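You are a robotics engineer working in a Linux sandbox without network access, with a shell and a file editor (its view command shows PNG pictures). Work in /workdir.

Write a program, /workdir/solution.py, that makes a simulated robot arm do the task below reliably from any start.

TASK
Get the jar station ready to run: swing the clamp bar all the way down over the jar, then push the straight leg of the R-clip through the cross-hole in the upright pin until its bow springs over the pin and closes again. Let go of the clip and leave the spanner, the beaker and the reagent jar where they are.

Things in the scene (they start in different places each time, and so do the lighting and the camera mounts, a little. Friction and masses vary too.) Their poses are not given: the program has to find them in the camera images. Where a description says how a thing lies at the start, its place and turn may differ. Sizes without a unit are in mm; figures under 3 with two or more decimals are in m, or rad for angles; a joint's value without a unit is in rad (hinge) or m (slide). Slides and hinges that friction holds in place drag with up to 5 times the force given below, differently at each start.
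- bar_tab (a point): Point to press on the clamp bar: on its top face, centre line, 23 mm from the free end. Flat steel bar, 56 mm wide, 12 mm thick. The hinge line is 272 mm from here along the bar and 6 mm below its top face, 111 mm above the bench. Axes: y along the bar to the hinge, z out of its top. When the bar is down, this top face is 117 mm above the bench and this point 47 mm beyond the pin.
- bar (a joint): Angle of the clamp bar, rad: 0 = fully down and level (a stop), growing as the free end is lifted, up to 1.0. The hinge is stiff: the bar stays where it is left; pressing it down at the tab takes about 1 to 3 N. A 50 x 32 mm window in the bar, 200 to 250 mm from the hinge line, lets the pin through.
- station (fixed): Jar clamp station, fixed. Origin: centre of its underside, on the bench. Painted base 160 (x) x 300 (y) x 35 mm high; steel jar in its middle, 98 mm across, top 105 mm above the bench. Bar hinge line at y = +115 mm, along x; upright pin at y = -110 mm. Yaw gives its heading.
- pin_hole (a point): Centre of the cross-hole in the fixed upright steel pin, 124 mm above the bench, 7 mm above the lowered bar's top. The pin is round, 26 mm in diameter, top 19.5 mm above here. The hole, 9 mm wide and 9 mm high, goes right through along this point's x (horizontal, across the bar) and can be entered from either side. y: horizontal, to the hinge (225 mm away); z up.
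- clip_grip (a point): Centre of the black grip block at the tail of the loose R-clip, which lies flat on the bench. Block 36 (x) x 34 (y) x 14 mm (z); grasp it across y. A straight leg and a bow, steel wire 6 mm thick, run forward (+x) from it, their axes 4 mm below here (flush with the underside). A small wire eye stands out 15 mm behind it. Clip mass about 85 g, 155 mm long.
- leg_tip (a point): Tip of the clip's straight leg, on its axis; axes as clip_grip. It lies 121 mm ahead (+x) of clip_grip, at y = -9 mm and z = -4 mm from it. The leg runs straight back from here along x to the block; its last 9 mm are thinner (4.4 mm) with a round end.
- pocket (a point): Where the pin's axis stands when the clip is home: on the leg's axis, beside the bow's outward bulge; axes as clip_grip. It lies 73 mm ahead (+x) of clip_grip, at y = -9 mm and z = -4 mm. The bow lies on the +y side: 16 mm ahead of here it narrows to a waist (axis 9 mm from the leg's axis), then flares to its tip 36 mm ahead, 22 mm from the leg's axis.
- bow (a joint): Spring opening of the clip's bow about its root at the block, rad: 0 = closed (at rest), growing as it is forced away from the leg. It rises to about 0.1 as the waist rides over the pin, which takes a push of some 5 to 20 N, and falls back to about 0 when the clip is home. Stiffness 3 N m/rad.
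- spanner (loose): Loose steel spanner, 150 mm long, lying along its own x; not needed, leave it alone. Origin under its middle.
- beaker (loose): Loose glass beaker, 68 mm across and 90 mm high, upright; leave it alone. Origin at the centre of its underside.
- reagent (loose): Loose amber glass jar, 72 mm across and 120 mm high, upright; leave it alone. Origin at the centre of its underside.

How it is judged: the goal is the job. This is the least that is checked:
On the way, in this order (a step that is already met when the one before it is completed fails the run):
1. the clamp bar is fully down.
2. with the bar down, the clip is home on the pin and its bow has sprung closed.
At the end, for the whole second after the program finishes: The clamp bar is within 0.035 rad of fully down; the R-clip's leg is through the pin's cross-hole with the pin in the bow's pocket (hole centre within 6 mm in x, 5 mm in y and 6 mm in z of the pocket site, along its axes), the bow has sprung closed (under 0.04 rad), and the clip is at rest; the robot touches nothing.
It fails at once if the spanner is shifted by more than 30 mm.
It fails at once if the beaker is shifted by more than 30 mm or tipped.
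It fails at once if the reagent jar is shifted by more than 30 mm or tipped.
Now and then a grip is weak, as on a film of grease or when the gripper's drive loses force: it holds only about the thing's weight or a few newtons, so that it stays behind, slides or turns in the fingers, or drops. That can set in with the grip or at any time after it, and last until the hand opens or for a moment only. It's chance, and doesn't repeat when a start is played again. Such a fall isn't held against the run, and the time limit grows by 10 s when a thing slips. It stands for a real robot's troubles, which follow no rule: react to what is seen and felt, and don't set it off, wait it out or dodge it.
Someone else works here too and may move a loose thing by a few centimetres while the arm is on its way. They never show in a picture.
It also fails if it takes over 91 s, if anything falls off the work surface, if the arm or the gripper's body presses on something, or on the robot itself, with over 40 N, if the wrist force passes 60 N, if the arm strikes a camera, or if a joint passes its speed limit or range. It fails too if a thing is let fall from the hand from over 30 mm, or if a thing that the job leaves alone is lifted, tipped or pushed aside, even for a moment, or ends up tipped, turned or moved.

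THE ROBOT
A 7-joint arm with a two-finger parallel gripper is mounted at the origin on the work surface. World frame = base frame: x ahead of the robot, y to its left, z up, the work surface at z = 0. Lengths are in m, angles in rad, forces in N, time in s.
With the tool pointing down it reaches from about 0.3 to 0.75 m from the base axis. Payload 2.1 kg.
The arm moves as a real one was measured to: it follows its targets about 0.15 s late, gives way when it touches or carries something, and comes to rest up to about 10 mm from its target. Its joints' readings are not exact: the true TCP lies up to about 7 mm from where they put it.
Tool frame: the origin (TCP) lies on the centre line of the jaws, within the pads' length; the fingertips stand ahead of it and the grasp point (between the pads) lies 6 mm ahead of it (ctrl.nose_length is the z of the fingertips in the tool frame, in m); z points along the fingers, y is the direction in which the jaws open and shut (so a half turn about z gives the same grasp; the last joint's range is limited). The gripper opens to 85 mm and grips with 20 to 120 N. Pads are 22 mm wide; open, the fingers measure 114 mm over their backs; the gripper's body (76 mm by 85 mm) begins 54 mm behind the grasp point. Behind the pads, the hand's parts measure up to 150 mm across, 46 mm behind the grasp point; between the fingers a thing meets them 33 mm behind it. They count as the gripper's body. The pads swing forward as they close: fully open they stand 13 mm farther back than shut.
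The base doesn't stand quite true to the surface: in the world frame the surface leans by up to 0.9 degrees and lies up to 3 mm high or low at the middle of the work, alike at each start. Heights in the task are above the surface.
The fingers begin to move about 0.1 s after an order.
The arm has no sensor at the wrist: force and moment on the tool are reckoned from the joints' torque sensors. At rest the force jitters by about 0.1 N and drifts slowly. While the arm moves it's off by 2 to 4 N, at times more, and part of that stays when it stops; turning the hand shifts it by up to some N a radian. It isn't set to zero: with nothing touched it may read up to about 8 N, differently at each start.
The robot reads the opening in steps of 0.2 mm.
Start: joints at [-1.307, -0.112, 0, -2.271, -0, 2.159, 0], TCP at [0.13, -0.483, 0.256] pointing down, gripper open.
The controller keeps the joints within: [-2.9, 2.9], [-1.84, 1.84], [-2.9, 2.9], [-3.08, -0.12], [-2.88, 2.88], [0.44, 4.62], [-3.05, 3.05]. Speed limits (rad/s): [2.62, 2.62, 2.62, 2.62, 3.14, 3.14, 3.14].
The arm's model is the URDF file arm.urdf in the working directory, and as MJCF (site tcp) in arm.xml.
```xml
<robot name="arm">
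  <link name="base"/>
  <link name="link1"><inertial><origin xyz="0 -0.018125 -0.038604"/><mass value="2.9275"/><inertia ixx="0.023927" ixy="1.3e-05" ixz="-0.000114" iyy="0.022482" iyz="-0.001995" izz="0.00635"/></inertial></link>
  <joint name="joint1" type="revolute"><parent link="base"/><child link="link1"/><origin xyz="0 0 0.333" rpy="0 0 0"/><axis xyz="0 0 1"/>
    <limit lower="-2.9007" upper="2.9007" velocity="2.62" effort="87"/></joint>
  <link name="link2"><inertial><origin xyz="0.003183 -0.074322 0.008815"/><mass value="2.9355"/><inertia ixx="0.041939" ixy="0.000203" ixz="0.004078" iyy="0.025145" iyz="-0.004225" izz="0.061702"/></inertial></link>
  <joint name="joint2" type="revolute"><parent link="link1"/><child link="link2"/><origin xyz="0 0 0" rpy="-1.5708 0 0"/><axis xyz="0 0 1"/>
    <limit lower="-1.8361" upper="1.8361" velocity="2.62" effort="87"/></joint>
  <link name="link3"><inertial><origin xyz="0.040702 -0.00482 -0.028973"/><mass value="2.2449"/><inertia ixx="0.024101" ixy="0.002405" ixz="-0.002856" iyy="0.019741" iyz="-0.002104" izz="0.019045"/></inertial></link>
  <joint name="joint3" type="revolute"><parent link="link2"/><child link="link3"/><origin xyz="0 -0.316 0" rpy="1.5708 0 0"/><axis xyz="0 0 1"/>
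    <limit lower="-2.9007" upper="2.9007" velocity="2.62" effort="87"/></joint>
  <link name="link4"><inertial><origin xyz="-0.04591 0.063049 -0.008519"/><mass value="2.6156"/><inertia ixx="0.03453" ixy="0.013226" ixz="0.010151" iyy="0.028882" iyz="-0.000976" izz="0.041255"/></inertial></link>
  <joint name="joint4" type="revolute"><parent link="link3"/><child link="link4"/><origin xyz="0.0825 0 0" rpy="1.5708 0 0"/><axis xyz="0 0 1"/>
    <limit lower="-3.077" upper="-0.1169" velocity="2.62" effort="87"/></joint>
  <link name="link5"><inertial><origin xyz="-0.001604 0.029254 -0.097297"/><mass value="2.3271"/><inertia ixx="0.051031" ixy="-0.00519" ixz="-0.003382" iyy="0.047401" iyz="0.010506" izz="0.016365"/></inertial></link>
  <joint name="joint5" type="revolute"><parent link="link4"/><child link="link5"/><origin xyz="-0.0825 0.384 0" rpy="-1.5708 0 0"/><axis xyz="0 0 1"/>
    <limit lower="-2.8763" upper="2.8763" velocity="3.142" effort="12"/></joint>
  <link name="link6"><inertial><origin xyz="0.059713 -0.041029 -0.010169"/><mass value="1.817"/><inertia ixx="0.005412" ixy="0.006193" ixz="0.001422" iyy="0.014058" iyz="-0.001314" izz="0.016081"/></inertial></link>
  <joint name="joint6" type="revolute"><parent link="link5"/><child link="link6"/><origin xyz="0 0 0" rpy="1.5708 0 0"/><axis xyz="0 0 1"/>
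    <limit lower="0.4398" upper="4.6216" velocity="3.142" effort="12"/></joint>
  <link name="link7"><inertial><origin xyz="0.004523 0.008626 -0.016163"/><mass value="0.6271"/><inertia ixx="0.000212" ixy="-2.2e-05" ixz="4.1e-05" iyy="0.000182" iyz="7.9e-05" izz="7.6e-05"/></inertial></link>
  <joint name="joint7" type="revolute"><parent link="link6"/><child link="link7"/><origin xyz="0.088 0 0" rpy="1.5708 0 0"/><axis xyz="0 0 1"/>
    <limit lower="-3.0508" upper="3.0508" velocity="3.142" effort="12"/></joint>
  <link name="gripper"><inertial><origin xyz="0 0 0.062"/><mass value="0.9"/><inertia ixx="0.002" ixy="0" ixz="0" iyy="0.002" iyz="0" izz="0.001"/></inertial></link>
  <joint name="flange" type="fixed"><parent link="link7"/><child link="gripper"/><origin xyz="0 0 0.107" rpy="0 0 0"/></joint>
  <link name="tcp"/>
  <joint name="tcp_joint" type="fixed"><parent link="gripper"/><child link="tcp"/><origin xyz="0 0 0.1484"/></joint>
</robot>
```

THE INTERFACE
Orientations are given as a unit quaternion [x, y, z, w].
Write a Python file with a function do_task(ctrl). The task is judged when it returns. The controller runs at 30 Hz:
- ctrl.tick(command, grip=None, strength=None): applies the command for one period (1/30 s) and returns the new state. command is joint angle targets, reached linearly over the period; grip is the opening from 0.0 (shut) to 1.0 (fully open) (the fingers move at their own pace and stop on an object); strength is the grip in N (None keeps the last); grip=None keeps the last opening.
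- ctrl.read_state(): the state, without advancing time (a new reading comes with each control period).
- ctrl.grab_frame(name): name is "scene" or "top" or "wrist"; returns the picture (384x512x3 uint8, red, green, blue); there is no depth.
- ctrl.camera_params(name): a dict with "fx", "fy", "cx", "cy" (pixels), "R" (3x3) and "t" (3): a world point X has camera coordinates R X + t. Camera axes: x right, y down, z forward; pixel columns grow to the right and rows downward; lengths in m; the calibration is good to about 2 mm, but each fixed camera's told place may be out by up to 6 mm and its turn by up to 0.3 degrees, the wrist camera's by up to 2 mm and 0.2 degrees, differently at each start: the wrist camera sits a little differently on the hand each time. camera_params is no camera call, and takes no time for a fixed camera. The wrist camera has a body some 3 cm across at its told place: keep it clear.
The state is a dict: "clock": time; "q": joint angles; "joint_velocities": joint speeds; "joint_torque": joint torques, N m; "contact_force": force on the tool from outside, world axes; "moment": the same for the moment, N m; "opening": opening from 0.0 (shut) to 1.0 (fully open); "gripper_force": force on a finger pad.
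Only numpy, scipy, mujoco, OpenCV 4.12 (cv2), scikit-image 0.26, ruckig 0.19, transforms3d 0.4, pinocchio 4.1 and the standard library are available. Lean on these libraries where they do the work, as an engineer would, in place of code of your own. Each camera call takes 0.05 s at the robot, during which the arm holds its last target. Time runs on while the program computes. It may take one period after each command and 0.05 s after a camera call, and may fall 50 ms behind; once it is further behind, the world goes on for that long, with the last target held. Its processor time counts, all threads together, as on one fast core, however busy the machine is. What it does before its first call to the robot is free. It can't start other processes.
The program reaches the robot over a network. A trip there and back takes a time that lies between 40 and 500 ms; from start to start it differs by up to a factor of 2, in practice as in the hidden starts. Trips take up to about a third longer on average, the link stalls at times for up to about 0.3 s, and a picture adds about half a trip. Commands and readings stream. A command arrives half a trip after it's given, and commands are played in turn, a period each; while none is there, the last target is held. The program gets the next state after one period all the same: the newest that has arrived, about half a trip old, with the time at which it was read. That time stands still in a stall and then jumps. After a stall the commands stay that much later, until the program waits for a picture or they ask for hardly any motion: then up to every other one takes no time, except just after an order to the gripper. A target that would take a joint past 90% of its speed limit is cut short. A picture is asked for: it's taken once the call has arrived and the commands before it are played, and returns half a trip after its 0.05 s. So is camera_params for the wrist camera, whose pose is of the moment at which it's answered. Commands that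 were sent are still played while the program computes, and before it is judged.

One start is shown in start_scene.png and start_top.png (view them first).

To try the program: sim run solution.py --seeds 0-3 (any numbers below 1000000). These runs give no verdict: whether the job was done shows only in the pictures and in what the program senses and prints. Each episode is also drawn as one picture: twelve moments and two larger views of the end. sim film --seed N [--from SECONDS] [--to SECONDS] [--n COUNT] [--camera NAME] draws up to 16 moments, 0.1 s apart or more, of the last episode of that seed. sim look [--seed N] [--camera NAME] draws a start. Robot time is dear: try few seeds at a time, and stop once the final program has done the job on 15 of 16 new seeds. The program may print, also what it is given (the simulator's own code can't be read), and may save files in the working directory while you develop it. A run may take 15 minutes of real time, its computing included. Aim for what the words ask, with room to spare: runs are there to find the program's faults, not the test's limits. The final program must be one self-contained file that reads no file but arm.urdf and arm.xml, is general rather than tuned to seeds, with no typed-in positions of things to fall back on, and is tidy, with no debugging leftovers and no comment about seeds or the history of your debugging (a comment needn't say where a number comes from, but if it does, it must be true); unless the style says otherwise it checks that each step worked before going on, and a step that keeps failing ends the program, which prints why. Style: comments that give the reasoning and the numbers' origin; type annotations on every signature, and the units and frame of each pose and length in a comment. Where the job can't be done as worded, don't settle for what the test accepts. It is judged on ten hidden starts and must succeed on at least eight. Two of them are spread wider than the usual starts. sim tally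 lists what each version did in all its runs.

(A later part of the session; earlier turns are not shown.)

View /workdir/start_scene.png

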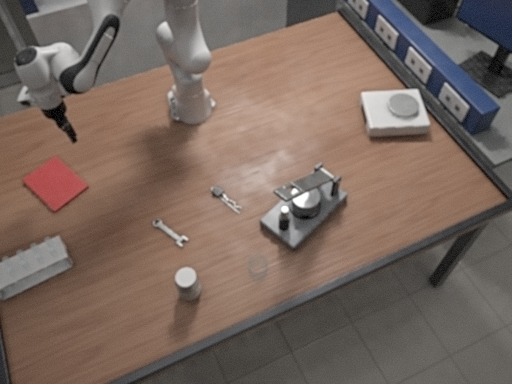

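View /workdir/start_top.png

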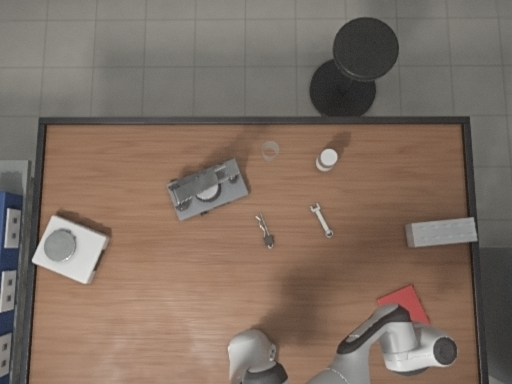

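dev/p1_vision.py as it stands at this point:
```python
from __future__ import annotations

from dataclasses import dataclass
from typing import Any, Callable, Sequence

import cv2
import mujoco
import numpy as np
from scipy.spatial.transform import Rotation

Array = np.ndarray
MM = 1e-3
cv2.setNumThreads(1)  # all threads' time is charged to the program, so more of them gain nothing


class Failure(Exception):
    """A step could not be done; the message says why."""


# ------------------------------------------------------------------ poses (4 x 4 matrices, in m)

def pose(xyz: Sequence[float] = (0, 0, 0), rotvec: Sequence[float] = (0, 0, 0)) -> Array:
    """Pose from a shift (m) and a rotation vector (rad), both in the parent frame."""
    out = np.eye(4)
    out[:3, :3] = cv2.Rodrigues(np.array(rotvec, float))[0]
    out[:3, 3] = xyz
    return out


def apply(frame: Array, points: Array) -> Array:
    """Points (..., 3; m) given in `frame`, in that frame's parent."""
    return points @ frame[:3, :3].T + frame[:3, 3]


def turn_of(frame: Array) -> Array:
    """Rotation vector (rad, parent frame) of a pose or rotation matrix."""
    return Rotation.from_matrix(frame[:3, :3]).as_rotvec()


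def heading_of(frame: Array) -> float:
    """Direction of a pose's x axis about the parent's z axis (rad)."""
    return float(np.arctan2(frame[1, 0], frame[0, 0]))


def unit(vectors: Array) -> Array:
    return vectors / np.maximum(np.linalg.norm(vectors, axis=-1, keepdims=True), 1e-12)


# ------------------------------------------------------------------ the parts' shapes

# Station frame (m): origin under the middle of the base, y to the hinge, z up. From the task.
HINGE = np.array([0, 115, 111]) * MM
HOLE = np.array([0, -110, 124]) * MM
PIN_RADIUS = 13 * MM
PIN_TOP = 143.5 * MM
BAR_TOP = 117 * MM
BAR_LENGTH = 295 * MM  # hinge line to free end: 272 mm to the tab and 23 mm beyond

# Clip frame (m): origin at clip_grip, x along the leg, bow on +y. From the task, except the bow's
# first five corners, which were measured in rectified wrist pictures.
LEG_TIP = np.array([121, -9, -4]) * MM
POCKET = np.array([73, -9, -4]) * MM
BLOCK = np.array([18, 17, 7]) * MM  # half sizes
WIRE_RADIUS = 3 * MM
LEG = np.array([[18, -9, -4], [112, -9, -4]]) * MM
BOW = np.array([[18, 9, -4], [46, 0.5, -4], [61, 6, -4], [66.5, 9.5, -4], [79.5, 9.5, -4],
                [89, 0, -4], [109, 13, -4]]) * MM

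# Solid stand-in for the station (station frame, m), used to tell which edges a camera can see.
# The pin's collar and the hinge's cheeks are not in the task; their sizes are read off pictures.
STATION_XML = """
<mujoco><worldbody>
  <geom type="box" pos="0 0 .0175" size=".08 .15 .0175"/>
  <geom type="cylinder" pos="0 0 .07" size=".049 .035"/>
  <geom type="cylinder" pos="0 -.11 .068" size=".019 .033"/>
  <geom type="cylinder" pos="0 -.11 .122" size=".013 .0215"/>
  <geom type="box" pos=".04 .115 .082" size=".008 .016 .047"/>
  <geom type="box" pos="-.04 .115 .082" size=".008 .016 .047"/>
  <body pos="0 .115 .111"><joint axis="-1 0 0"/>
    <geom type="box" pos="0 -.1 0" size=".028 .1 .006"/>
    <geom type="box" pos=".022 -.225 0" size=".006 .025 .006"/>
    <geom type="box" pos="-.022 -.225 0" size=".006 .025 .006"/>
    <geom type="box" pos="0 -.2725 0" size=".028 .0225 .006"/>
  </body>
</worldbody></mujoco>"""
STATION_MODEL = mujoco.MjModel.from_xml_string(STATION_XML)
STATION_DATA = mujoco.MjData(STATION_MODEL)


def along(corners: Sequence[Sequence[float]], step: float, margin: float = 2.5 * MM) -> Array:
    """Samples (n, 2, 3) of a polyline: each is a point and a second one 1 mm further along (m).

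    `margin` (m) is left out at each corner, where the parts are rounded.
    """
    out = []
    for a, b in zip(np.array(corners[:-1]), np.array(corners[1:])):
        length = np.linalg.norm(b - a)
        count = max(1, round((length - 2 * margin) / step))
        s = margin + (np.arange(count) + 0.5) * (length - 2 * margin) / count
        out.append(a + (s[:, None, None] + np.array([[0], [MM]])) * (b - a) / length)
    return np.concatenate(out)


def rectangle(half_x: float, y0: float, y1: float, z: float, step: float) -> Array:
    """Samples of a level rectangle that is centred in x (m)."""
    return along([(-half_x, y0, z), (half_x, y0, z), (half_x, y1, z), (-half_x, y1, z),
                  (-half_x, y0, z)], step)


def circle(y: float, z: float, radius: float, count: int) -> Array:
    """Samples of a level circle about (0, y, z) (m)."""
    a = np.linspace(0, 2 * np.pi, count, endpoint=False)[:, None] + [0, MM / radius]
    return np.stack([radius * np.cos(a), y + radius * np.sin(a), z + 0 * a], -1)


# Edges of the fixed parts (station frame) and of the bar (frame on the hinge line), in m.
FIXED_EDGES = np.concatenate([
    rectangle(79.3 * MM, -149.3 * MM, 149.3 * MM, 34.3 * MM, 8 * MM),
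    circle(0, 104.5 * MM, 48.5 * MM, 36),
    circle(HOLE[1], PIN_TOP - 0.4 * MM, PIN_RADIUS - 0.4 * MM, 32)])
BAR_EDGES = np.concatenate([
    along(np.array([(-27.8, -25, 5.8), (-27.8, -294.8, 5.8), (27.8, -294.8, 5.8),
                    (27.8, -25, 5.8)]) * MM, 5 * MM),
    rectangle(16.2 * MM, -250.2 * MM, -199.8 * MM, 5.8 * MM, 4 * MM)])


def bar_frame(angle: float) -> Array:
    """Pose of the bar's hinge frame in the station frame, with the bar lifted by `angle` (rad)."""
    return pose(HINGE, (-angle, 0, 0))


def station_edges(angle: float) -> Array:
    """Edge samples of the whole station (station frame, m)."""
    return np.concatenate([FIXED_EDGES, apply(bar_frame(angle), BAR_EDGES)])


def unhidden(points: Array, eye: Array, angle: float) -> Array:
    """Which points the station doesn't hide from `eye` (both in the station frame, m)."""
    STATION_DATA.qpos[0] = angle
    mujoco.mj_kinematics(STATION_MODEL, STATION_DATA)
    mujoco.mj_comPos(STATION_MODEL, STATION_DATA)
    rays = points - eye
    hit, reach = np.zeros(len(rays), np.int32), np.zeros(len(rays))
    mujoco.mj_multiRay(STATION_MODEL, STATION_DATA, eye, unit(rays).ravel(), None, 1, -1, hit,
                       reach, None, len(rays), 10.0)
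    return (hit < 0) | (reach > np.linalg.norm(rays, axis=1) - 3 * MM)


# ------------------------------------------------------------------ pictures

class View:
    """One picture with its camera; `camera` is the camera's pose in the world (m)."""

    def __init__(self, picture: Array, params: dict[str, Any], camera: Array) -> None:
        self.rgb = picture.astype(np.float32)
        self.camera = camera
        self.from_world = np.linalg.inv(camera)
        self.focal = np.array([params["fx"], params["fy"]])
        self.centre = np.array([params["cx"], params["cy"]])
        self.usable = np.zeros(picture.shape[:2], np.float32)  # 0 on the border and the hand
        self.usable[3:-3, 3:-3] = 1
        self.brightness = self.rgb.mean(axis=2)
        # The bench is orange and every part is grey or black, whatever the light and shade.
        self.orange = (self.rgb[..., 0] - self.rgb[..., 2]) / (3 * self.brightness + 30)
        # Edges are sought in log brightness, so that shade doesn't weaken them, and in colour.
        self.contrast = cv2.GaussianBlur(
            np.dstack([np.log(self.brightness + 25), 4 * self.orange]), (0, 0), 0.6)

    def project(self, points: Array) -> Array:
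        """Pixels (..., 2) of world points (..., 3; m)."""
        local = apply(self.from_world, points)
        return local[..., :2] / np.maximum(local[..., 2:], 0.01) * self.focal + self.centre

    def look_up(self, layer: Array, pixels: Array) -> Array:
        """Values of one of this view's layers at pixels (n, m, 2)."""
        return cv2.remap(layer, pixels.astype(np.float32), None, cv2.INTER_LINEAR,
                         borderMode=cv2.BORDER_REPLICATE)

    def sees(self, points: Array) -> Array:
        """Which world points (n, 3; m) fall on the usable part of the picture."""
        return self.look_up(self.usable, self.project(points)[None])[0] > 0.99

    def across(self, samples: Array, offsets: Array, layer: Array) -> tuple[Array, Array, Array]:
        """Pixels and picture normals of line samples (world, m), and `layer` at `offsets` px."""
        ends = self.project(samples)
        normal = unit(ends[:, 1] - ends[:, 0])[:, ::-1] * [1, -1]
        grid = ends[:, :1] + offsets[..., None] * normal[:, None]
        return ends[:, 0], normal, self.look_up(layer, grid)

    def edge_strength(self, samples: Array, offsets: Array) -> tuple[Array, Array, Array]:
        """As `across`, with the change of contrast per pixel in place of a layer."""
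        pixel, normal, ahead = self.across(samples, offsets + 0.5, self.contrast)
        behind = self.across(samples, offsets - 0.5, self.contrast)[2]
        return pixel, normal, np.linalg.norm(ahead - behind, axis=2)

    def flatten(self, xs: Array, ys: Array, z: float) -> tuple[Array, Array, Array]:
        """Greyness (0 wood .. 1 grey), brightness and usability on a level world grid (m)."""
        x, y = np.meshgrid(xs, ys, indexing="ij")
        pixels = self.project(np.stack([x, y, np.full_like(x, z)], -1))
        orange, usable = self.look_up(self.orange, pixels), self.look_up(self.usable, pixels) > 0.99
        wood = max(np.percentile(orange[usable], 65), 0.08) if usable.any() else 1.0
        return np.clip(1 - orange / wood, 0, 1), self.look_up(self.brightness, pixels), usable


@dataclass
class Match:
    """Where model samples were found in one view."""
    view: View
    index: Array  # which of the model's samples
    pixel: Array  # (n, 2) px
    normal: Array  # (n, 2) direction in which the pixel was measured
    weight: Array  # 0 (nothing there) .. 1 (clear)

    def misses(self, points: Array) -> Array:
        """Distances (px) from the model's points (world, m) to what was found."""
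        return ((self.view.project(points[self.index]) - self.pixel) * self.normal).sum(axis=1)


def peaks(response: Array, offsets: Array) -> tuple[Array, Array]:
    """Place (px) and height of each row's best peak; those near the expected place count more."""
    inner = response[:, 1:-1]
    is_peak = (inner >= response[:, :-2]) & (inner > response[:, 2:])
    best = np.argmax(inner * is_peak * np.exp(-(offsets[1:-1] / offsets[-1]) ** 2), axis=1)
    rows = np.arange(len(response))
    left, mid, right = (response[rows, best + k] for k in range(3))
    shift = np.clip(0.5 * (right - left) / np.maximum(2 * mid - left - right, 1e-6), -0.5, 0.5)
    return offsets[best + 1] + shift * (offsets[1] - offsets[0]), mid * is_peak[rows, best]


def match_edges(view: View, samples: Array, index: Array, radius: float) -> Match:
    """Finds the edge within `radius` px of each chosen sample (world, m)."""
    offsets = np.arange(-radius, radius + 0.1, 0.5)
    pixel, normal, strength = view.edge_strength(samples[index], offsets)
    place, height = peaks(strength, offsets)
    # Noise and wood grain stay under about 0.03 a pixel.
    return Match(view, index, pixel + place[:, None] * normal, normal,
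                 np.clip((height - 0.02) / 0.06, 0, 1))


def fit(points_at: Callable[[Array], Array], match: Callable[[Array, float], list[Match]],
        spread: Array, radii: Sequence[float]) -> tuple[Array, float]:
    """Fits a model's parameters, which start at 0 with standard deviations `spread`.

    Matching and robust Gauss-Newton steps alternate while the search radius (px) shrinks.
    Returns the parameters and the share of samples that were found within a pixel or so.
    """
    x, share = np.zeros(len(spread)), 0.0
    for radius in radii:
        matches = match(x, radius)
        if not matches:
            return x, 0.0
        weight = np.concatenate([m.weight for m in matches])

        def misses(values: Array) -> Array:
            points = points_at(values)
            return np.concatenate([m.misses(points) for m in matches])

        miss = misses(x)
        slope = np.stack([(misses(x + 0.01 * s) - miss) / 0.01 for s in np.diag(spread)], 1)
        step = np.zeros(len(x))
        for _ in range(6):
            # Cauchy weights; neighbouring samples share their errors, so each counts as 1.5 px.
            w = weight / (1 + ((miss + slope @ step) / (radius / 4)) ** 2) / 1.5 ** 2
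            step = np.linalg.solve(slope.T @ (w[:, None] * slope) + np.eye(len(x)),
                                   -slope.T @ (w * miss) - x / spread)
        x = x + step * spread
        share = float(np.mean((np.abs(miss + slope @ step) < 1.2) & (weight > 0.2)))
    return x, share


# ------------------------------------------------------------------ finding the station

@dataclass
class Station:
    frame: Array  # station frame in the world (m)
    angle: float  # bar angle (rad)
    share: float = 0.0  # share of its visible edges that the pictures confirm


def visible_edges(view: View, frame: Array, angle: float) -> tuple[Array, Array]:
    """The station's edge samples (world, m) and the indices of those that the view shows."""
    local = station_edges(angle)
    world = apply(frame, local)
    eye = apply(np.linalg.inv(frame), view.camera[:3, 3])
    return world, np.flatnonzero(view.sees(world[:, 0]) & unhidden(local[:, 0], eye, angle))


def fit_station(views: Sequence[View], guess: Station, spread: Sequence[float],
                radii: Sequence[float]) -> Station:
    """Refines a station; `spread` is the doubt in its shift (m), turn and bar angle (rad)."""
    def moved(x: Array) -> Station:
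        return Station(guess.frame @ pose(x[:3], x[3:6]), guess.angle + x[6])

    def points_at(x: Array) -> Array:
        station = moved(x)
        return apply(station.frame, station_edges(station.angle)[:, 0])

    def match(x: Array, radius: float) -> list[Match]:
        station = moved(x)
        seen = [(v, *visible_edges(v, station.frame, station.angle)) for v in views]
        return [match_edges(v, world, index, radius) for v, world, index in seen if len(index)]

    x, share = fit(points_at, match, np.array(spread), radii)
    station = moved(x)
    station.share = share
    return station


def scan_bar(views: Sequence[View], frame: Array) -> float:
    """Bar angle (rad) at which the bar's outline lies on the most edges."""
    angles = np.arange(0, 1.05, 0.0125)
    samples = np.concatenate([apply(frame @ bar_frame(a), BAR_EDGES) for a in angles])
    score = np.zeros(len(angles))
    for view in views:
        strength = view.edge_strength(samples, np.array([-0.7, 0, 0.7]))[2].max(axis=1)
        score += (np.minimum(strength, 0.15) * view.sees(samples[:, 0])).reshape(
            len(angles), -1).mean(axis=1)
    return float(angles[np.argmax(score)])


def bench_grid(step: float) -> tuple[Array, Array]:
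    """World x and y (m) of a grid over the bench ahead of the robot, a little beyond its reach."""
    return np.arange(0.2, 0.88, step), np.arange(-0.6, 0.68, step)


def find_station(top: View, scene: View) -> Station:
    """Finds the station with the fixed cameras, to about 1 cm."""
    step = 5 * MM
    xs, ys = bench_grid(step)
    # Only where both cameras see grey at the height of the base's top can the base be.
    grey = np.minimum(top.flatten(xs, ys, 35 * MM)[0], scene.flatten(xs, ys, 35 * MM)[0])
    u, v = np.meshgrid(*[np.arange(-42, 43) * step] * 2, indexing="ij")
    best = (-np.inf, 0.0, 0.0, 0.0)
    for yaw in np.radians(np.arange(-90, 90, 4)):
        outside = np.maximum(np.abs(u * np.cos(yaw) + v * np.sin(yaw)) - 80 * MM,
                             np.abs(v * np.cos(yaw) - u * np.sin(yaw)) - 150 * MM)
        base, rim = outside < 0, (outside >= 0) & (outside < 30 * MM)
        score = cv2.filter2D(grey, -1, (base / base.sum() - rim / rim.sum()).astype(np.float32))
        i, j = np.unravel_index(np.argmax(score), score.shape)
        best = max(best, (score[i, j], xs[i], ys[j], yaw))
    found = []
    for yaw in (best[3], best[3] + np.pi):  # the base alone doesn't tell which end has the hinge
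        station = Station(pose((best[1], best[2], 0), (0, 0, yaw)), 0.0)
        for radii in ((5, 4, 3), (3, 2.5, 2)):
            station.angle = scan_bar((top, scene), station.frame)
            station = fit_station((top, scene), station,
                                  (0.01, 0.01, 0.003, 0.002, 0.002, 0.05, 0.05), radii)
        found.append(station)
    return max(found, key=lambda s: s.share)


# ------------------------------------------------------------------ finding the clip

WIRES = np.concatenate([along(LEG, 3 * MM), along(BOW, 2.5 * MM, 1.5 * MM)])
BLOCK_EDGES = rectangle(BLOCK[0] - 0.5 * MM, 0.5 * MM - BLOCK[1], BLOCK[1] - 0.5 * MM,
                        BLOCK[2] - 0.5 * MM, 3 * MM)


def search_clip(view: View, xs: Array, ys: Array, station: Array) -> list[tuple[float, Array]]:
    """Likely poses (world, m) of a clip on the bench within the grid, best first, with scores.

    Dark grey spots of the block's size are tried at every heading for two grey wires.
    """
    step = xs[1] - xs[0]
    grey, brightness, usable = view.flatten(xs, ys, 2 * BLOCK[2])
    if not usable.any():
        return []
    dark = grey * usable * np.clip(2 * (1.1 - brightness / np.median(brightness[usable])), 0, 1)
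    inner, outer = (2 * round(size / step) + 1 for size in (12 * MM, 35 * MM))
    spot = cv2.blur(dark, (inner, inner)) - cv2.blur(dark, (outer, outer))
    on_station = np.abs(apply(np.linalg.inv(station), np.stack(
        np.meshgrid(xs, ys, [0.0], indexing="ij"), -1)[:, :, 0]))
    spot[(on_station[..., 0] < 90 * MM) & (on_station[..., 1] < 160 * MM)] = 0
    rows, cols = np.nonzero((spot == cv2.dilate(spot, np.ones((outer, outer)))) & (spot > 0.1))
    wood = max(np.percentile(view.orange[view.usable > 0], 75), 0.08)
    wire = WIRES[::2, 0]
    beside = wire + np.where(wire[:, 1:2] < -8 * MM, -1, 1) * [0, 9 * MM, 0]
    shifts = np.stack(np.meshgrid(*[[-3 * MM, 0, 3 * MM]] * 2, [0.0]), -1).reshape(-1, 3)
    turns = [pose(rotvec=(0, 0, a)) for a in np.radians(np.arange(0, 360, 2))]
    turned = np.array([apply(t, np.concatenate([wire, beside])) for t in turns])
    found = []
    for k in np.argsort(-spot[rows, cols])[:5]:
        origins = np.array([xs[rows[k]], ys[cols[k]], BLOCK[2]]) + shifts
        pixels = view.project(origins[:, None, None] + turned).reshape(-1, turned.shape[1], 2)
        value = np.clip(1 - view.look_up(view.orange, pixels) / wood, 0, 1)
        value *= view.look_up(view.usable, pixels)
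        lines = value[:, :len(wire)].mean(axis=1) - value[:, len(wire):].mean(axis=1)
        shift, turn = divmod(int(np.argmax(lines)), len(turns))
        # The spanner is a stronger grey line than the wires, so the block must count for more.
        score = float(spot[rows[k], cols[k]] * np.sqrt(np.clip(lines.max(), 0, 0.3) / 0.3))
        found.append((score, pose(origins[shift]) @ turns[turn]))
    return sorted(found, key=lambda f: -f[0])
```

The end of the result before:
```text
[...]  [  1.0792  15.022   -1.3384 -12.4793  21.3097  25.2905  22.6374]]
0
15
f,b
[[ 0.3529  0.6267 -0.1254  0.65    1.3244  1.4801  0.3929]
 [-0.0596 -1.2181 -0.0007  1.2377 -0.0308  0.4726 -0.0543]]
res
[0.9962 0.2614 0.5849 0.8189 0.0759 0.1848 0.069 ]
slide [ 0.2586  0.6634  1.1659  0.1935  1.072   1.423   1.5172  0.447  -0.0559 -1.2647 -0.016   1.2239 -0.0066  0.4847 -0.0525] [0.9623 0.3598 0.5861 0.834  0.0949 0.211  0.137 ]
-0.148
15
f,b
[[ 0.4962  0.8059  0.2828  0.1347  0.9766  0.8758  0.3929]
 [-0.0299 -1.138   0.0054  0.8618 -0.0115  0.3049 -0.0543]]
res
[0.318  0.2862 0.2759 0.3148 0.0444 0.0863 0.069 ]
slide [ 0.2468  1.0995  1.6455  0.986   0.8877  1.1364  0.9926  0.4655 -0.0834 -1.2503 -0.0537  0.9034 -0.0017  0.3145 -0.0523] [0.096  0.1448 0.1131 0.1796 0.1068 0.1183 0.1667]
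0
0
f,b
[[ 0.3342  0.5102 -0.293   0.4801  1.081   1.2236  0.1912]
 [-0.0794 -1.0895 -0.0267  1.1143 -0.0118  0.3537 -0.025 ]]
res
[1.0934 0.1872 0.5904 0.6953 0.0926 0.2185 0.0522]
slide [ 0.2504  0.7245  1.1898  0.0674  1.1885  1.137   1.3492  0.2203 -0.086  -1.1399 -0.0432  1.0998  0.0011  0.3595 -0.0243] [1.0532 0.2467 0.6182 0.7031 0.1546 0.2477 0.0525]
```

```bash
cd /workdir; cat >> dev/p1_vision.py <<'E'


def match_wires(view: View, samples: Array, index: Array, radius: float) -> Match:
    """Finds the axis of a wire, midway between two edges, near each chosen sample (world, m)."""
    offsets = np.arange(-radius, radius + 0.1, 0.5)
    half = WIRE_RADIUS * view.focal[0] / apply(view.from_world, samples[index, 0])[:, 2:]
    sides = [view.edge_strength(samples[index], offsets + k * 0.9 * half) for k in (-1, 1)]
    pixel, normal, _ = sides[0]
    place, height = peaks(np.sqrt(sides[0][2] * sides[1][2]), offsets)
    return Match(view, index, pixel + place[:, None] * normal, normal,
                 np.clip((height - 0.02) / 0.06, 0, 1))


def fit_clip(view: View, guess: Array, spread: Sequence[float],
             radii: Sequence[float]) -> tuple[Array, float]:
    """Refines a clip pose (world, m) and gives the share of its outline that is confirmed.

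    `spread` is the doubt in its shift (m) and turn (rad) along its own axes.
    """
    model = np.concatenate([WIRES, BLOCK_EDGES])

    def match(x: Array, radius: float) -> list[Match]:
        world = apply(guess @ pose(x[:3], x[3:]), model)
        seen = np.flatnonzero(view.sees(world[:, 0]))
        parts = ((match_wires, seen[seen < len(WIRES)]), (match_edges, seen[seen >= len(WIRES)]))
        return [matcher(view, world, index, radius) for matcher, index in parts if len(index)]

    x, share = fit(lambda x: apply(guess @ pose(x[:3], x[3:]), model[:, 0]), match,
                   np.array(spread), radii)
    return guess @ pose(x[:3], x[3:]), share


def slide_station(view: View, guess: Station, reach: float, step: float) -> Array:
    """Station pose (world, m), shifted level by up to `reach` (m) to put its base on edges."""
    world, index = visible_edges(view, guess.frame, guess.angle)
    samples = world[index[index < len(FIXED_EDGES)]]
    line = np.arange(-reach, reach + step / 2, step)
    shifts = np.stack(np.meshgrid(line, line, [0.0]), -1).reshape(-1, 3)
    moved = (shifts[:, None, None] + samples).reshape(-1, 2, 3)
    strength = view.edge_strength(moved, np.array([-1.0, 0, 1.0]))[2].max(axis=1)
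    score = np.minimum(strength, 0.15).reshape(len(shifts), -1).mean(axis=1)
    return pose(shifts[np.argmax(score)]) @ guess.frame
E
cat > dev/p2_arm.py <<'E'


# ------------------------------------------------------------------ kinematics

ARM_MODEL = mujoco.MjModel.from_xml_path("arm.xml")
ARM_DATA = mujoco.MjData(ARM_MODEL)
# Joint range (rad), kept 0.08 inside the limits since the joints stray up to 0.05 from a target.
LOWER, UPPER = (ARM_MODEL.jnt_range + [0.08, -0.08]).T
PERIOD = 1 / 30


def forward(q: Array) -> Array:
    """Tool pose in the world (m) for joint angles (rad)."""
    ARM_DATA.qpos[:] = q
    mujoco.mj_kinematics(ARM_MODEL, ARM_DATA)
    tool = np.eye(4)
    tool[:3, :3], tool[:3, 3] = ARM_DATA.site_xmat[0].reshape(3, 3), ARM_DATA.site_xpos[0]
    return tool


def jacobian(q: Array) -> Array:
    """The tool's velocity and spin (world axes) per unit of joint speed."""
    forward(q)
    mujoco.mj_comPos(ARM_MODEL, ARM_DATA)
    out = np.zeros((6, 7))
    mujoco.mj_jacSite(ARM_MODEL, ARM_DATA, out[:3], out[3:], 0)
    return out


def difference(goal: Array, now: Array) -> Array:
    """Shift (m) and turn (rad) from one pose to another, in their parent's axes."""
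    return np.r_[goal[:3, 3] - now[:3, 3], turn_of(goal[:3, :3] @ now[:3, :3].T)]


def inverse(tool: Array, q: Array) -> Array:
    """Joint angles near q (rad) for a tool pose (world, m), or the nearest within the limits."""
    for _ in range(25):
        error = difference(tool, forward(q))
        if np.abs(error).max() < 2e-5:
            break
        # A joint close to its limit is given less of the work.
        ease = np.clip(np.minimum(q - LOWER, UPPER - q) / 0.2, 0.05, 1)
        j = jacobian(q)
        step = ease * (j.T @ np.linalg.solve((j * ease) @ j.T + 1e-5 * np.eye(6), error))
        q = np.clip(q + step * min(1, 0.4 / np.abs(step).max()), LOWER, UPPER)
    return q


def reaches(q: Array, tool: Array) -> bool:
    """Whether the joint angles (rad) give the tool pose (world) to 1 mm and 1 mrad."""
    return bool(np.abs(difference(tool, forward(q))).max() < 1e-3)


def best_posture(tool: Array, near: Array) -> Array | None:
    """Joint angles (rad) for a tool pose (world, m) with room to move, if it is in reach.

    With the camera facing away from the base the last joint is near half a turn, the end of its
    range; swinging the elbow sideways wins that room back.
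    """
    bearing = np.arctan2(tool[1, 3], tool[0, 3])
    twist = (bearing - heading_of(tool) + np.pi) % (2 * np.pi) - np.pi
    options = []
    for swing in (0.0, 0.4, -0.4, 0.8, -0.8):
        for last in (twist, twist - np.sign(twist) * 2 * np.pi):
            if abs(last) < 3.6:
                seed = np.array([bearing - swing, 0.2, swing, -2.0, 0, 2.2, last])
                q = inverse(tool, np.clip(seed, LOWER + 0.25, UPPER - 0.25))
                cramped = np.maximum(0.3 - np.minimum(q - LOWER, UPPER - q), 0)
                cost = 30 * cramped @ cramped + q[2] ** 2 + q[4] ** 2 + 0.02 * abs(q[6] - near[6])
                if reaches(q, tool):
                    options.append((cost, q))
    return min(options, key=lambda o: o[0])[1] if options else None


def progress(speed: float, acceleration: float) -> Array:
    """Jerk-limited run from 0 to 1, a value per period; limits are per s and per s squared."""
    request, plan = ruckig.InputParameter(1), ruckig.Trajectory(1)
    request.target_position = [1.0]
    request.max_velocity, request.max_acceleration = [speed], [acceleration]
    request.max_jerk = [6 * acceleration]
    ruckig.Ruckig(1).calculate(request, plan)
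    count = int(np.ceil(plan.duration / PERIOD))
    return np.array([plan.at_time(plan.duration * (i + 1) / count)[0][0] for i in range(count)])


def between(start: Array, end: Array, share: float) -> Array:
    """Pose part of the way along the straight line and shortest turn from `start` to `end`."""
    step = share * difference(end, start)
    out = pose(rotvec=step[3:]) @ start
    out[:3, 3] = start[:3, 3] + step[:3]
    return out


# ------------------------------------------------------------------ the robot

FULL_OPENING = 85 * MM
PAD_HALF_WIDTH = 11 * MM
LAG = 8  # periods from giving a target to reading its effect: 0.15 s in the arm and one trip


class Robot:
    """Moves the arm and takes pictures.

    The arm is a spring of about 1 N/mm behind some 4 N of joint friction, so on its own it stops
    several mm off. `glide` closes that gap with the joint readings.
    """

    def __init__(self, ctrl: Any) -> None:
        self.ctrl = ctrl
        self.state = ctrl.read_state()
        self.target = np.array(self.state["q"])  # joint targets last sent (rad)
        self.aim = forward(self.target)  # tool pose that is wanted (world, m)
        self.trim = np.zeros(6)  # what is added to the aim to get there (world axes; m, rad)
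        self.lens = ctrl.camera_params("wrist")
        self.mount = np.linalg.inv(self.aim) @ self.told_pose(self.lens)  # camera in tool frame

    @staticmethod
    def told_pose(params: dict[str, Any]) -> Array:
        """A camera's pose in the world (m) from its parameters."""
        from_world = np.eye(4)
        from_world[:3, :3], from_world[:3, 3] = params["R"], params["t"]
        return np.linalg.inv(from_world)

    @property
    def tool(self) -> Array:
        """Tool pose (world, m) by the joint readings."""
        return forward(self.state["q"])

    @property
    def force(self) -> Array:
        """Force on the tool (world axes, N), not zeroed."""
        return np.array(self.state["contact_force"])

    @property
    def gap(self) -> float:
        """Distance between the pads (m)."""
        return self.state["opening"] * FULL_OPENING

    def send(self, q: Array) -> None:
        self.target = q
        self.state = self.ctrl.tick(q)

    def order_fingers(self, gap: float, strength: float | None = None) -> None:
        """Starts the pads toward a gap (m), with a grip in N."""
        self.state = self.ctrl.tick(self.target, grip=gap / FULL_OPENING, strength=strength)

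    def set_fingers(self, gap: float, strength: float | None = None) -> None:
        """As `order_fingers`, and waits until they have stopped."""
        self.order_fingers(gap, strength)
        gaps = []
        while len(gaps) < 60 and (len(gaps) < 2 * LAG or np.ptp(gaps[-6:]) > 0.3 * MM):
            self.send(self.target)
            gaps.append(self.gap)

    def rest(self) -> None:
        """Holds the target until fresh readings show the arm still."""
        start, still = self.state["clock"], 0
        for _ in range(60):
            self.send(self.target)
            calm = np.abs(self.state["joint_velocities"]).max() < 0.01
            still = still + 1 if calm else 0
            if still >= 2 and self.state["clock"] > start + LAG * PERIOD:
                return

    def travel(self, goal: Array, speed: float = 0.45) -> None:
        """Goes to joint angles (rad), with the TCP on a straight line, at up to `speed` (m/s)."""
        start = self.target
        a, b = forward(start)[:3, 3], forward(goal)[:3, 3]
        # 2 rad/s leaves a quarter of the slowest joint's limit for the detours of the line.
        seconds = max(np.abs(goal - start).max() / 2.0, np.linalg.norm(b - a) / speed, 0.02)
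        for share in progress(1 / seconds, 2.5 / seconds):
            q = start + share * (goal - start)
            tool = forward(q)
            tool[:3, 3] = a + share * (b - a)
            self.send(inverse(tool, q))
        self.aim, self.trim = forward(goal), np.zeros(6)

    def follow(self, path: Sequence[Array], point: Sequence[float] = (0, 0, 0),
               gain: float | Array = 0.0, swing: float = 0.0,
               stop: Callable[[], bool] = lambda: False) -> bool:
        """Follows tool poses (world, m), one a period. Returns False if `stop` cut it short.

        `gain` (1/s; a number, or a 3 x 3 matrix in world axes) integrates away the error of
        `point` (tool frame, m). `swing` (rad/s) moves the elbow meanwhile: joints that keep
        sliding one way don't stick, and so answer to small corrections.
        """
        offset = pose(point)
        aims = [self.aim] * LAG
        for aim in path:
            aims.append(aim)
            if np.any(gain):
                error = difference(aims[-LAG - 1] @ offset, self.tool @ offset)
                self.trim[:3] += PERIOD * np.dot(gain, np.clip(error[:3], -5 * MM, 5 * MM))
                self.trim[3:] += PERIOD * 1.2 * error[3:]
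                self.trim = np.clip(self.trim, -TRIM_LIMIT, TRIM_LIMIT)
            wanted = pose(rotvec=self.trim[3:]) @ aim @ offset
            wanted[:3, 3] = apply(aim, offset[:3, 3]) + self.trim[:3]
            seed = self.target
            if swing:
                idle = np.linalg.svd(jacobian(seed))[2][-1]
                seed = seed + idle * np.sign(idle[2]) * swing * PERIOD
            self.aim = aim
            self.send(inverse(wanted @ np.linalg.inv(offset), seed))
            if stop():
                return False
        return True

    def line(self, goal: Array, speed: float) -> list[Array]:
        """Tool poses from the present aim straight to `goal` (world, m) at `speed` (m/s)."""
        step = difference(goal, self.aim)
        seconds = max(np.linalg.norm(step[:3]) / speed, np.linalg.norm(step[3:]) / 0.8, 0.02)
        return [between(self.aim, goal, s) for s in progress(1 / seconds, 4 / seconds)]

    def fixed_view(self, name: str) -> View:
        params = self.ctrl.camera_params(name)
        return View(self.ctrl.grab_frame(name), params, self.told_pose(params))

    def look(self) -> View:
        """Comes to rest and takes a wrist picture, with the hand marked as unusable."""
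        self.rest()
        picture = self.ctrl.grab_frame("wrist")
        self.state = self.ctrl.read_state()
        view = View(picture, self.lens, self.tool @ self.mount)
        # The hand fills the picture below the pads' near edges, except between the pads.
        inside = max(self.gap / 2 - 2 * MM, 0)
        corners = np.array([[-PAD_HALF_WIDTH - MM, y, self.ctrl.nose_length]
                            for y in (inside, -inside)])
        (left, row), (right, _) = view.project(apply(self.tool, corners)).astype(int)
        view.usable[row:, :left] = view.usable[row:, right:] = view.usable[row + 50:] = 0
        return view


TRIM_LIMIT = np.array([12 * MM] * 3 + [0.06] * 3)
E
cat > dev/p3_task.py <<'E'


def hand_down(frame: Array, xyz: Sequence[float]) -> Array:
    """Tool pose (world, m) pointing down at `xyz` of `frame`, camera on the frame's +x side."""
    return frame @ pose(xyz, (0, np.pi, 0))


def do_task(ctrl: Any) -> None:
    r = Robot(ctrl); nose = ctrl.nose_length
    top, scene = r.fixed_view("top"), r.fixed_view("scene")
    st = find_station(top, scene); st.frame[2, 3] = 0
    clip = search_clip(top, *bench_grid(3 * MM), st.frame)[0][1]
    print('coarse', st.frame[:3, 3], heading_of(st.frame), st.angle, st.share, clip[:3, 3], heading_of(clip), r.ctrl.read_state()['clock'])
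    r.order_fingers(0, 40)
    def home(): return hand_down(st.frame, HOLE - POCKET + [0, 0, nose - 5 * MM])
    qh = best_posture(home(), r.target); print('qh', qh)
    def tab(a): return hand_down(st.frame, apply(bar_frame(a), np.array([0, -0.276, 0.006])) + [0, 0.012 * min(1, a / 0.2 + 0.4), nose])
    hover = pose((0, 0, 0.05)) @ tab(st.angle + 0.1)
    r.travel(inverse(hover, qh), 0.6)
    v = r.look(); TAG('hover', v, r)
    st.frame = slide_station(v, st, 20 * MM, 2.5 * MM)
    for radii in ((8, 6, 4), (4, 3, 2)):
        st.angle = scan_bar([v], st.frame)
        st = fit_station([v], st, (.01, .01, .005, .005, .005, .03, .03), radii)
    print('fine', st.frame[:3, 3], turn_of(st.frame), st.angle, st.share)
    f0 = r.force
    r.follow(r.line(tab(st.angle + 0.06), 0.12))
    a0 = st.angle + 0.06
    ok = r.follow([tab(a0 + s * (0.04 - a0)) for s in progress(0.35 / a0, 1 / a0)], stop=lambda: np.linalg.norm(r.force - f0) > 28)
    print('arc', ok, r.force - f0)
    r.follow(r.line(pose((0, 0, -0.03)) @ tab(0), 0.012), stop=lambda: (r.force - f0)[2] > 16)
    r.rest(); print('touch', r.force - f0, 1e3 * (apply(np.linalg.inv(st.frame), apply(r.tool, np.array([0, 0, nose])))), r.tool[:3, 3])
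    TAG('touch', r.look(), r)
    r.follow(r.line(pose((0, 0, 0.045)) @ tab(0), 0.12))
    st.angle = 0; vs = []
    for d in ((30, -40, 45), (0, 40, 45), (-20, 0, 60), (0, 0, 0)):
        r.travel(inverse(st.frame @ pose(np.array(d) * MM) @ np.linalg.inv(st.frame) @ home(), qh), 0.2)
        v = r.look(); TAG('survey', v, r); vs.append(v)
        s = fit_station([v], st, (.005, .005, .005, .01, .01, .02, .02), (12, 8, 5, 3, 2, 2))
        print('survey', 1e3 * apply(s.frame, HOLE), turn_of(s.frame), s.angle, s.share)
    st = s
    r.follow(r.line(pose((0, 0, 0.06)) @ r.aim, 0.2))
    r.order_fingers(52 * MM)
    def grasp(up): return hand_down(clip, (0, 0, nose - 6 * MM + up))
    r.travel(best_posture(grasp(0.15), r.target))
    for up in (0.06, 0.02):
        v = r.look(); TAG('clip', v, r)
        c = apply(clip, np.array([0, 0, 0.]))
        f = search_clip(v, c[0] + np.arange(-.1, .1, .002), c[1] + np.arange(-.1, .1, .002), st.frame)
        clip, sh = fit_clip(v, f[0][1], (.005, .005, .004, .005, .005, .05), (8, 6, 4, 3, 2))
        print('clip', f[0][0], 1e3 * clip[:3, 3], turn_of(clip), sh)
        clip = pose(clip[:3, 3], (0, 0, heading_of(clip)))
        r.follow(r.line(grasp(up), 0.12), gain=1.5 * (up < 0.05))
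    r.follow(r.line(grasp(0), 0.025) + [grasp(0)] * 8, gain=1.5)
    TAG('pre', r.look(), r); print('grasp err', 1e3 * difference(grasp(0), r.tool))
    r.set_fingers(0, 100); print('gap', r.gap, r.state['gripper_force'])
    held = np.linalg.inv(grasp(0)) @ clip
    def inhand(tag, held):
        v = r.look(); TAG(tag, v, r)
        c, sh = fit_clip(v, r.tool @ held, (.005, .003, .003, .01, .03, .02), (12, 8, 5, 3, 2, 2)); h = np.linalg.inv(r.tool) @ c
        print(tag, 1e3 * h[:3, 3], turn_of(pose(rotvec=(0, np.pi, 0)) @ h), 1e3 * apply(h, LEG_TIP), sh, r.gap, r.state['gripper_force'], r.state['clock'])
        return h
    held = inhand('closed', held)
    r.follow(r.line(grasp(0.03), 0.08)); held = inhand('lifted', held)
    r.follow(r.line(grasp(0.16), 0.25)); held = inhand('high', held)
    def at(x, up=0): return st.frame @ pose(HOLE - LEG_TIP + [x, 0, up]) @ np.linalg.inv(held)
    r.travel(inverse(at(-0.06, 0.04), qh)); r.follow(r.line(at(-0.06), 0.1)); inhand('standoff', held)
    f0 = r.force; n = [0]
    def log():
        n[0] += 1
        if n[0] % 6 == 0: print('  ', round(r.state['clock'], 2), (1e3 * (apply(np.linalg.inv(st.frame), apply(r.aim @ held, LEG_TIP)) - HOLE))[0].round(1), (1e3 * (apply(np.linalg.inv(st.frame), apply(r.tool @ held, LEG_TIP)) - HOLE)).round(1), (1e3*turn_of(np.linalg.inv(st.frame) @ r.tool @ held)).round(), ((r.force - f0) @ st.frame[:3, :3]).round(1), (1e3 * r.trim).round(1))
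        return np.linalg.norm(r.force - f0) > 25
    tip = apply(held, LEG_TIP)
    r.follow(r.line(at(-0.014), 0.013)[:-4], tip, 1.5, 0.04, log)
    ok = r.follow(r.line(at(0.004), 0.013), tip, 0, 0, log)
    inhand('entered', held)
    if apply(np.linalg.inv(st.frame), apply(r.tool @ held, LEG_TIP))[0] > -0.006:
        r.follow(r.line(at(0.049), 0.015) + [at(0.049)] * 15, tip, 0, 0, log)
        inhand('home', held)
    r.set_fingers(52 * MM); TAG('open', r.look(), r)
    r.follow(r.line(pose((0, 0, 0.06)) @ r.aim, 0.1)); TAG('end', r.look(), r)
E
cat > dev/rec.py <<'E'


import pickle as _pk, os as _os, traceback as _tb
np.set_printoptions(precision=4, suppress=True, linewidth=200)
_REC = {'views': [], 'log': []}
def TAG(tag, v, r):
    _REC['views'].append((tag, v.rgb.astype('u1'), dict(fx=v.focal[0], fy=v.focal[1], cx=v.centre[0], cy=v.centre[1]), v.camera, v.usable.astype('u1'), r.tool, dict(r.state)))
class _C:
    def __init__(s, c): s.c = c; s.nose_length = c.nose_length; s.read_state = c.read_state; s.camera_params = c.camera_params; s.grab_frame = c.grab_frame
    def tick(s, q, **k):
        st = s.c.tick(q, **k); _REC['log'].append((np.array(q), k, st)); return st
_do = do_task
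def do_task(ctrl):
    k = int(abs(ctrl.camera_params('top')['t'][0]) * 1e7)
    try: _do(_C(ctrl))
    except Exception: print(_tb.format_exc())
    finally:
        _pk.dump(_REC, open(f'data/r{k}.pkl', 'wb')); print('rec', k)
E
sed -i 's/^import numpy as np$/import numpy as np\nimport ruckig/' dev/p1_vision.py
cat dev/p1_vision.py dev/p2_arm.py > dev/core.py
cat > dev/t3.py <<'E'
from core import *
import time
np.set_printoptions(precision=2,suppress=True,linewidth=160)
q0=np.array([-1.307, -0.112, 0, -2.271, -0, 2.159, 0])
for x,y in ((.5,0),(.5,.2),(.6,0),(.7,0),(.68,.3)):
  for dy in (-.6,-.3,-.1,0,.15):
    F=pose((x,y,0),(0,0,np.arctan2(y,x)+dy)); H=lambda p:F@pose(p,(0,np.pi,0))
    t=time.time(); q=best_posture(H((-.073,.009,.148)),q0); t=time.time()-t
    o=[inverse(H(p),q) for p in ((-.185,0,.148),(0,.09,.43))]
    print(x,y,dy,q,'|',o[0][[3,6]],o[1][[3,6]],reaches(o[0],H((-.185,0,.148))),reaches(o[1],H((0,.09,.43))),round(t,2))
E
python dev/t3.py
```

```text
0.5 0 -0.6 [ 0.11 -0.08 -0.   -2.55 -0.    2.48 -2.43] | [-2.82 -2.28] [-1.71 -2.41] True True 0.01
0.5 0 -0.3 [ 0.48 -0.13 -0.42 -2.6  -0.08  2.48 -2.71] | [-2.92 -2.5 ] [-1.79 -2.65] True True 0.04
0.5 0 -0.1 [ 0.86 -0.19 -0.85 -2.61 -0.23  2.47 -2.83] | [-2.93 -2.59] [-1.85 -2.77] True True 0.08
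0.5 0 0 [ 0.85 -0.2  -0.85 -2.61 -0.24  2.47 -2.94] | [-2.94 -2.82] [-1.88 -2.88] True True 0.08
0.5 0 0.15 [-0.83 -0.2   0.85 -2.62  0.24  2.47  2.81] | [-2.92  2.52] [-1.92  2.95] True True 0.09
0.5 0.2 -0.6 [ 0.48  0.02 -0.   -2.43 -0.    2.45 -2.44] | [-2.71 -2.3 ] [-1.55 -2.42] True True 0.01
0.5 0.2 -0.3 [ 0.44 -0.01  0.   -2.47  0.    2.46 -2.78] | [-2.81 -2.71] [-1.65 -2.69] True True 0.05
0.5 0.2 -0.1 [ 1.27 -0.04 -0.86 -2.49 -0.05  2.46 -2.97] | [-2.83 -2.7 ] [-1.72 -2.87] True True 0.11
0.5 0.2 0 [ 1.75 -0.13 -1.36 -2.49 -0.21  2.45 -2.97] | [-2.82 -2.77] [-1.75 -2.93] True True 0.1
0.5 0.2 0.15 [-0.03 -0.03  0.41 -2.5   0.02  2.47  2.97] | [-2.83  2.79] [-1.79  2.97] True True 0.09
0.6 0 -0.6 [ 0.09  0.18 -0.   -2.22 -0.    2.39 -2.45] | [-2.52 -2.32] [-1.23 -2.43] True True 0.01
0.6 0 -0.3 [-0.33  0.16  0.39 -2.26 -0.09  2.41 -2.72] | [-2.62 -2.79] [-1.36 -2.63] True True 0.04
0.6 0 -0.1 [-0.69  0.18  0.72 -2.28 -0.17  2.4  -2.89] | [-2.65 -2.97] [-1.45 -2.74] True True 0.07
0.6 0 0 [-0.83  0.19  0.85 -2.28 -0.22  2.4  -2.97] | [-2.65 -2.97] [-1.48 -2.77] True True 0.08
0.6 0 0.15 [ 0.75  0.18 -0.76 -2.29  0.18  2.41  2.86] | [-2.65  2.97] [-1.55  2.97] True True 0.07
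0.7 0 -0.6 [ 0.08  0.44 -0.   -1.82 -0.    2.26 -2.47] | [-2.18 -2.35] [-0.67 -2.44] True False 0.01
0.7 0 -0.3 [-0.29  0.43  0.37 -1.87 -0.2   2.27 -2.67] | [-2.29 -2.67] [-0.75 -2.64] True False 0.05
0.7 0 -0.1 [-0.63  0.51  0.72 -1.88 -0.42  2.23 -2.75] | [-2.32 -2.87] [-0.46 -2.81] True True 0.06
0.7 0 0 [-0.65  0.51  0.74 -1.89 -0.43  2.23 -2.86] | [-2.32 -2.97] [-0.75 -2.86] True True 0.06
0.7 0 0.15 [ 0.65  0.5  -0.72 -1.89  0.41  2.24  2.72] | [-2.32  2.8 ] [-0.93  2.96] True True 0.06
0.68 0.3 -0.6 [ 0.49  0.57  0.   -1.61 -0.    2.18 -2.47] | [-2.01 -2.36] [-0.43 -2.45] True False 0.01
0.68 0.3 -0.3 [ 0.14  0.56  0.38 -1.67 -0.24  2.19 -2.65] | [-2.13 -2.64] [-0.6  -2.68] True False 0.05
0.68 0.3 -0.1 [-0.14  0.64  0.7  -1.68 -0.47  2.14 -2.74] | [-2.16 -2.78] [-0.6  -2.84] True False 0.05
0.68 0.3 0 [-0.17  0.64  0.71 -1.69 -0.48  2.14 -2.84] | [-2.16 -2.91] [-0.6  -2.95] True False 0.05
0.68 0.3 0.15 [ 1.    0.63 -0.69 -1.69  0.47  2.15  2.71] | [-2.15  2.71] [-0.6   2.95] True False 0.05
```

```bash
cd /workdir; python - <<'E'
s=open('dev/p2_arm.py').read()
s=s.replace('''    for swing in (0.0, 0.4, -0.4, 0.8, -0.8):''','''    for swing, lean in ((0, 0.2), (0.6, 0.4), (-0.6, 0.4), (1.2, 0.5), (-1.2, 0.5), (1.6, 0.8),
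                        (-1.6, 0.8)):''')
s=s.replace('[bearing - swing, 0.2, swing, -2.0, 0, 2.2, last]','[bearing - swing, lean, swing, -2.0, -swing * lean, 2.2, last]')
s=s.replace('''np.maximum(0.3 - np.minimum(q - LOWER, UPPER - q), 0)
                cost = 30 * cramped @ cramped + q[2] ** 2 + q[4] ** 2 + 0.02 * abs(q[6] - near[6])''','''np.maximum(0.35 - np.minimum(q - LOWER, UPPER - q), 0)
                cost = (30 * cramped @ cramped + 0.2 * q[2] ** 2 + 0.4 * q[4] ** 2
                        + 0.04 * np.abs(q - near).max())''')
s=s.replace('''PERIOD = 1 / 30''','''UPPER[3] = -0.6  # the elbow is straight, and the arm singular, at -0.47 rad
PERIOD = 1 / 30''')
open('dev/p2_arm.py','w').write(s)
s=open('dev/p1_vision.py').read()
s=s.replace("return Rotation.from_matrix(frame[:3, :3]).as_rotvec()","return cv2.Rodrigues(np.ascontiguousarray(frame[:3, :3]))[0].ravel()").replace("from scipy.spatial.transform import Rotation\n","")
open('dev/p1_vision.py','w').write(s)
E
cat dev/p1_vision.py dev/p2_arm.py > dev/core.py; python dev/t3.py; python -c "
import sys; sys.path.insert(0,'dev')
from core import *
for a in (1e-6,1e-5,2e-5,1e-4): print(turn_of(pose(rotvec=(a,0,0))))"
```

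```text
0.5 0 -0.6 [ 0.11 -0.08 -0.   -2.55 -0.    2.48 -2.43] | [-2.82 -2.28] [-1.71 -2.41] True True 0.02
0.5 0 -0.3 [ 0.77 -0.15 -0.72 -2.6  -0.16  2.47 -2.66] | [-2.9  -2.35] [-1.79 -2.63] True True 0.06
0.5 0 -0.1 [-1.95  0.32  1.95 -2.6  -0.46  2.42 -2.67] | [-2.91 -2.48] [-1.85 -2.69] True True 0.08
0.5 0 0 [-1.72  0.8   1.72 -2.54 -0.98  2.11 -2.43] | [-2.88 -2.43] [-1.85 -2.55] True True 0.05
0.5 0 0.15 [ 2.    0.33 -1.96 -2.6   0.47  2.42  2.65] | [-2.91  2.42] [-1.91  2.86] True True 0.06
0.5 0.2 -0.6 [ 0.48  0.02 -0.   -2.43 -0.    2.45 -2.44] | [-2.71 -2.3 ] [-1.55 -2.42] True True 0.01
0.5 0.2 -0.3 [-1.17  0.24  1.6  -2.46 -0.37  2.42 -2.51] | [-2.78 -2.26] [-1.65 -2.78] True True 0.04
0.5 0.2 -0.1 [-1.25  0.28  1.64 -2.47 -0.43  2.41 -2.7 ] | [-2.8  -2.51] [-1.72 -2.83] True True 0.06
0.5 0.2 0 [-1.19  0.79  1.61 -2.42 -0.97  2.1  -2.45] | [-2.77 -2.44] [-1.72 -2.59] True True 0.06
0.5 0.2 0.15 [ 2.06  0.27 -1.66 -2.48  0.42  2.41  2.69] | [-2.8   2.46] [-1.79  2.93] True True 0.05
0.6 0 -0.6 [ 0.09  0.18 -0.   -2.22  0.    2.39 -2.45] | [-2.52 -2.32] [-1.23 -2.43] True True 0.01
0.6 0 -0.3 [-0.59  0.18  0.65 -2.26 -0.17  2.4  -2.67] | [-2.62 -2.86] [-1.36 -2.57] True True 0.04
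0.6 0 -0.1 [-1.21  0.43  1.26 -2.25 -0.57  2.31 -2.61] | [-2.63 -2.64] [-1.44 -2.66] True True 0.05
0.6 0 0 [-1.24  0.45  1.28 -2.26 -0.59  2.3  -2.71] | [-2.63 -2.76] [-1.49 -2.8 ] True True 0.07
0.6 0 0.15 [ 1.24  0.42 -1.27 -2.26  0.56  2.31  2.59] | [-2.63  2.58] [-1.55  2.96] True True 0.06
0.7 0 -0.6 [ 0.08  0.44 -0.   -1.82  0.    2.26 -2.47] | [-2.18 -2.35] [-0.6  -2.44] True False 0.01
0.7 0 -0.3 [-0.47  0.47  0.57 -1.87 -0.32  2.25 -2.59] | [-2.29 -2.63] [-0.6  -2.72] True False 0.04
0.7 0 -0.1 [-0.87  0.67  1.02 -1.86 -0.68  2.13 -2.6 ] | [-2.3  -2.63] [-0.6  -2.87] True False 0.04
0.7 0 0 [-0.9   0.68  1.04 -1.86 -0.7   2.13 -2.7 ] | [-2.3  -2.75] [-0.73 -2.81] True True 0.05
0.7 0 0.15 [ 0.89  0.66 -1.02 -1.87  0.67  2.14  2.57] | [-2.29  2.57] [-0.91  2.89] True True 0.04
0.68 0.3 -0.6 [ 0.49  0.57  0.   -1.61  0.    2.18 -2.47] | [-2.01 -2.36] [-0.6  -2.45] True False 0.01
0.68 0.3 -0.3 [ 0.    0.6   0.55 -1.66 -0.36  2.16 -2.58] | [-2.13 -2.57] [-0.6  -2.73] True False 0.05
0.68 0.3 -0.1 [-0.33  0.77  0.96 -1.66 -0.7   2.06 -2.62] | [-2.14 -2.6 ] [-0.6  -2.92] True False 0.04
0.68 0.3 0 [-0.49  0.99  1.23 -1.64 -0.98  1.9  -2.6 ] | [-2.1  -2.52] [-0.6  -2.97] True False 0.04
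0.68 0.3 0.15 [ 1.18  0.76 -0.95 -1.67  0.69  2.06  2.59] | [-2.13  2.53] [-0.6   2.97] True False 0.04
[0. 0. 0.]
[0. 0. 0.]
[2.00000008e-05 0.00000000e+00 0.00000000e+00]
[9.99999997e-05 0.00000000e+00 0.00000000e+00]
```

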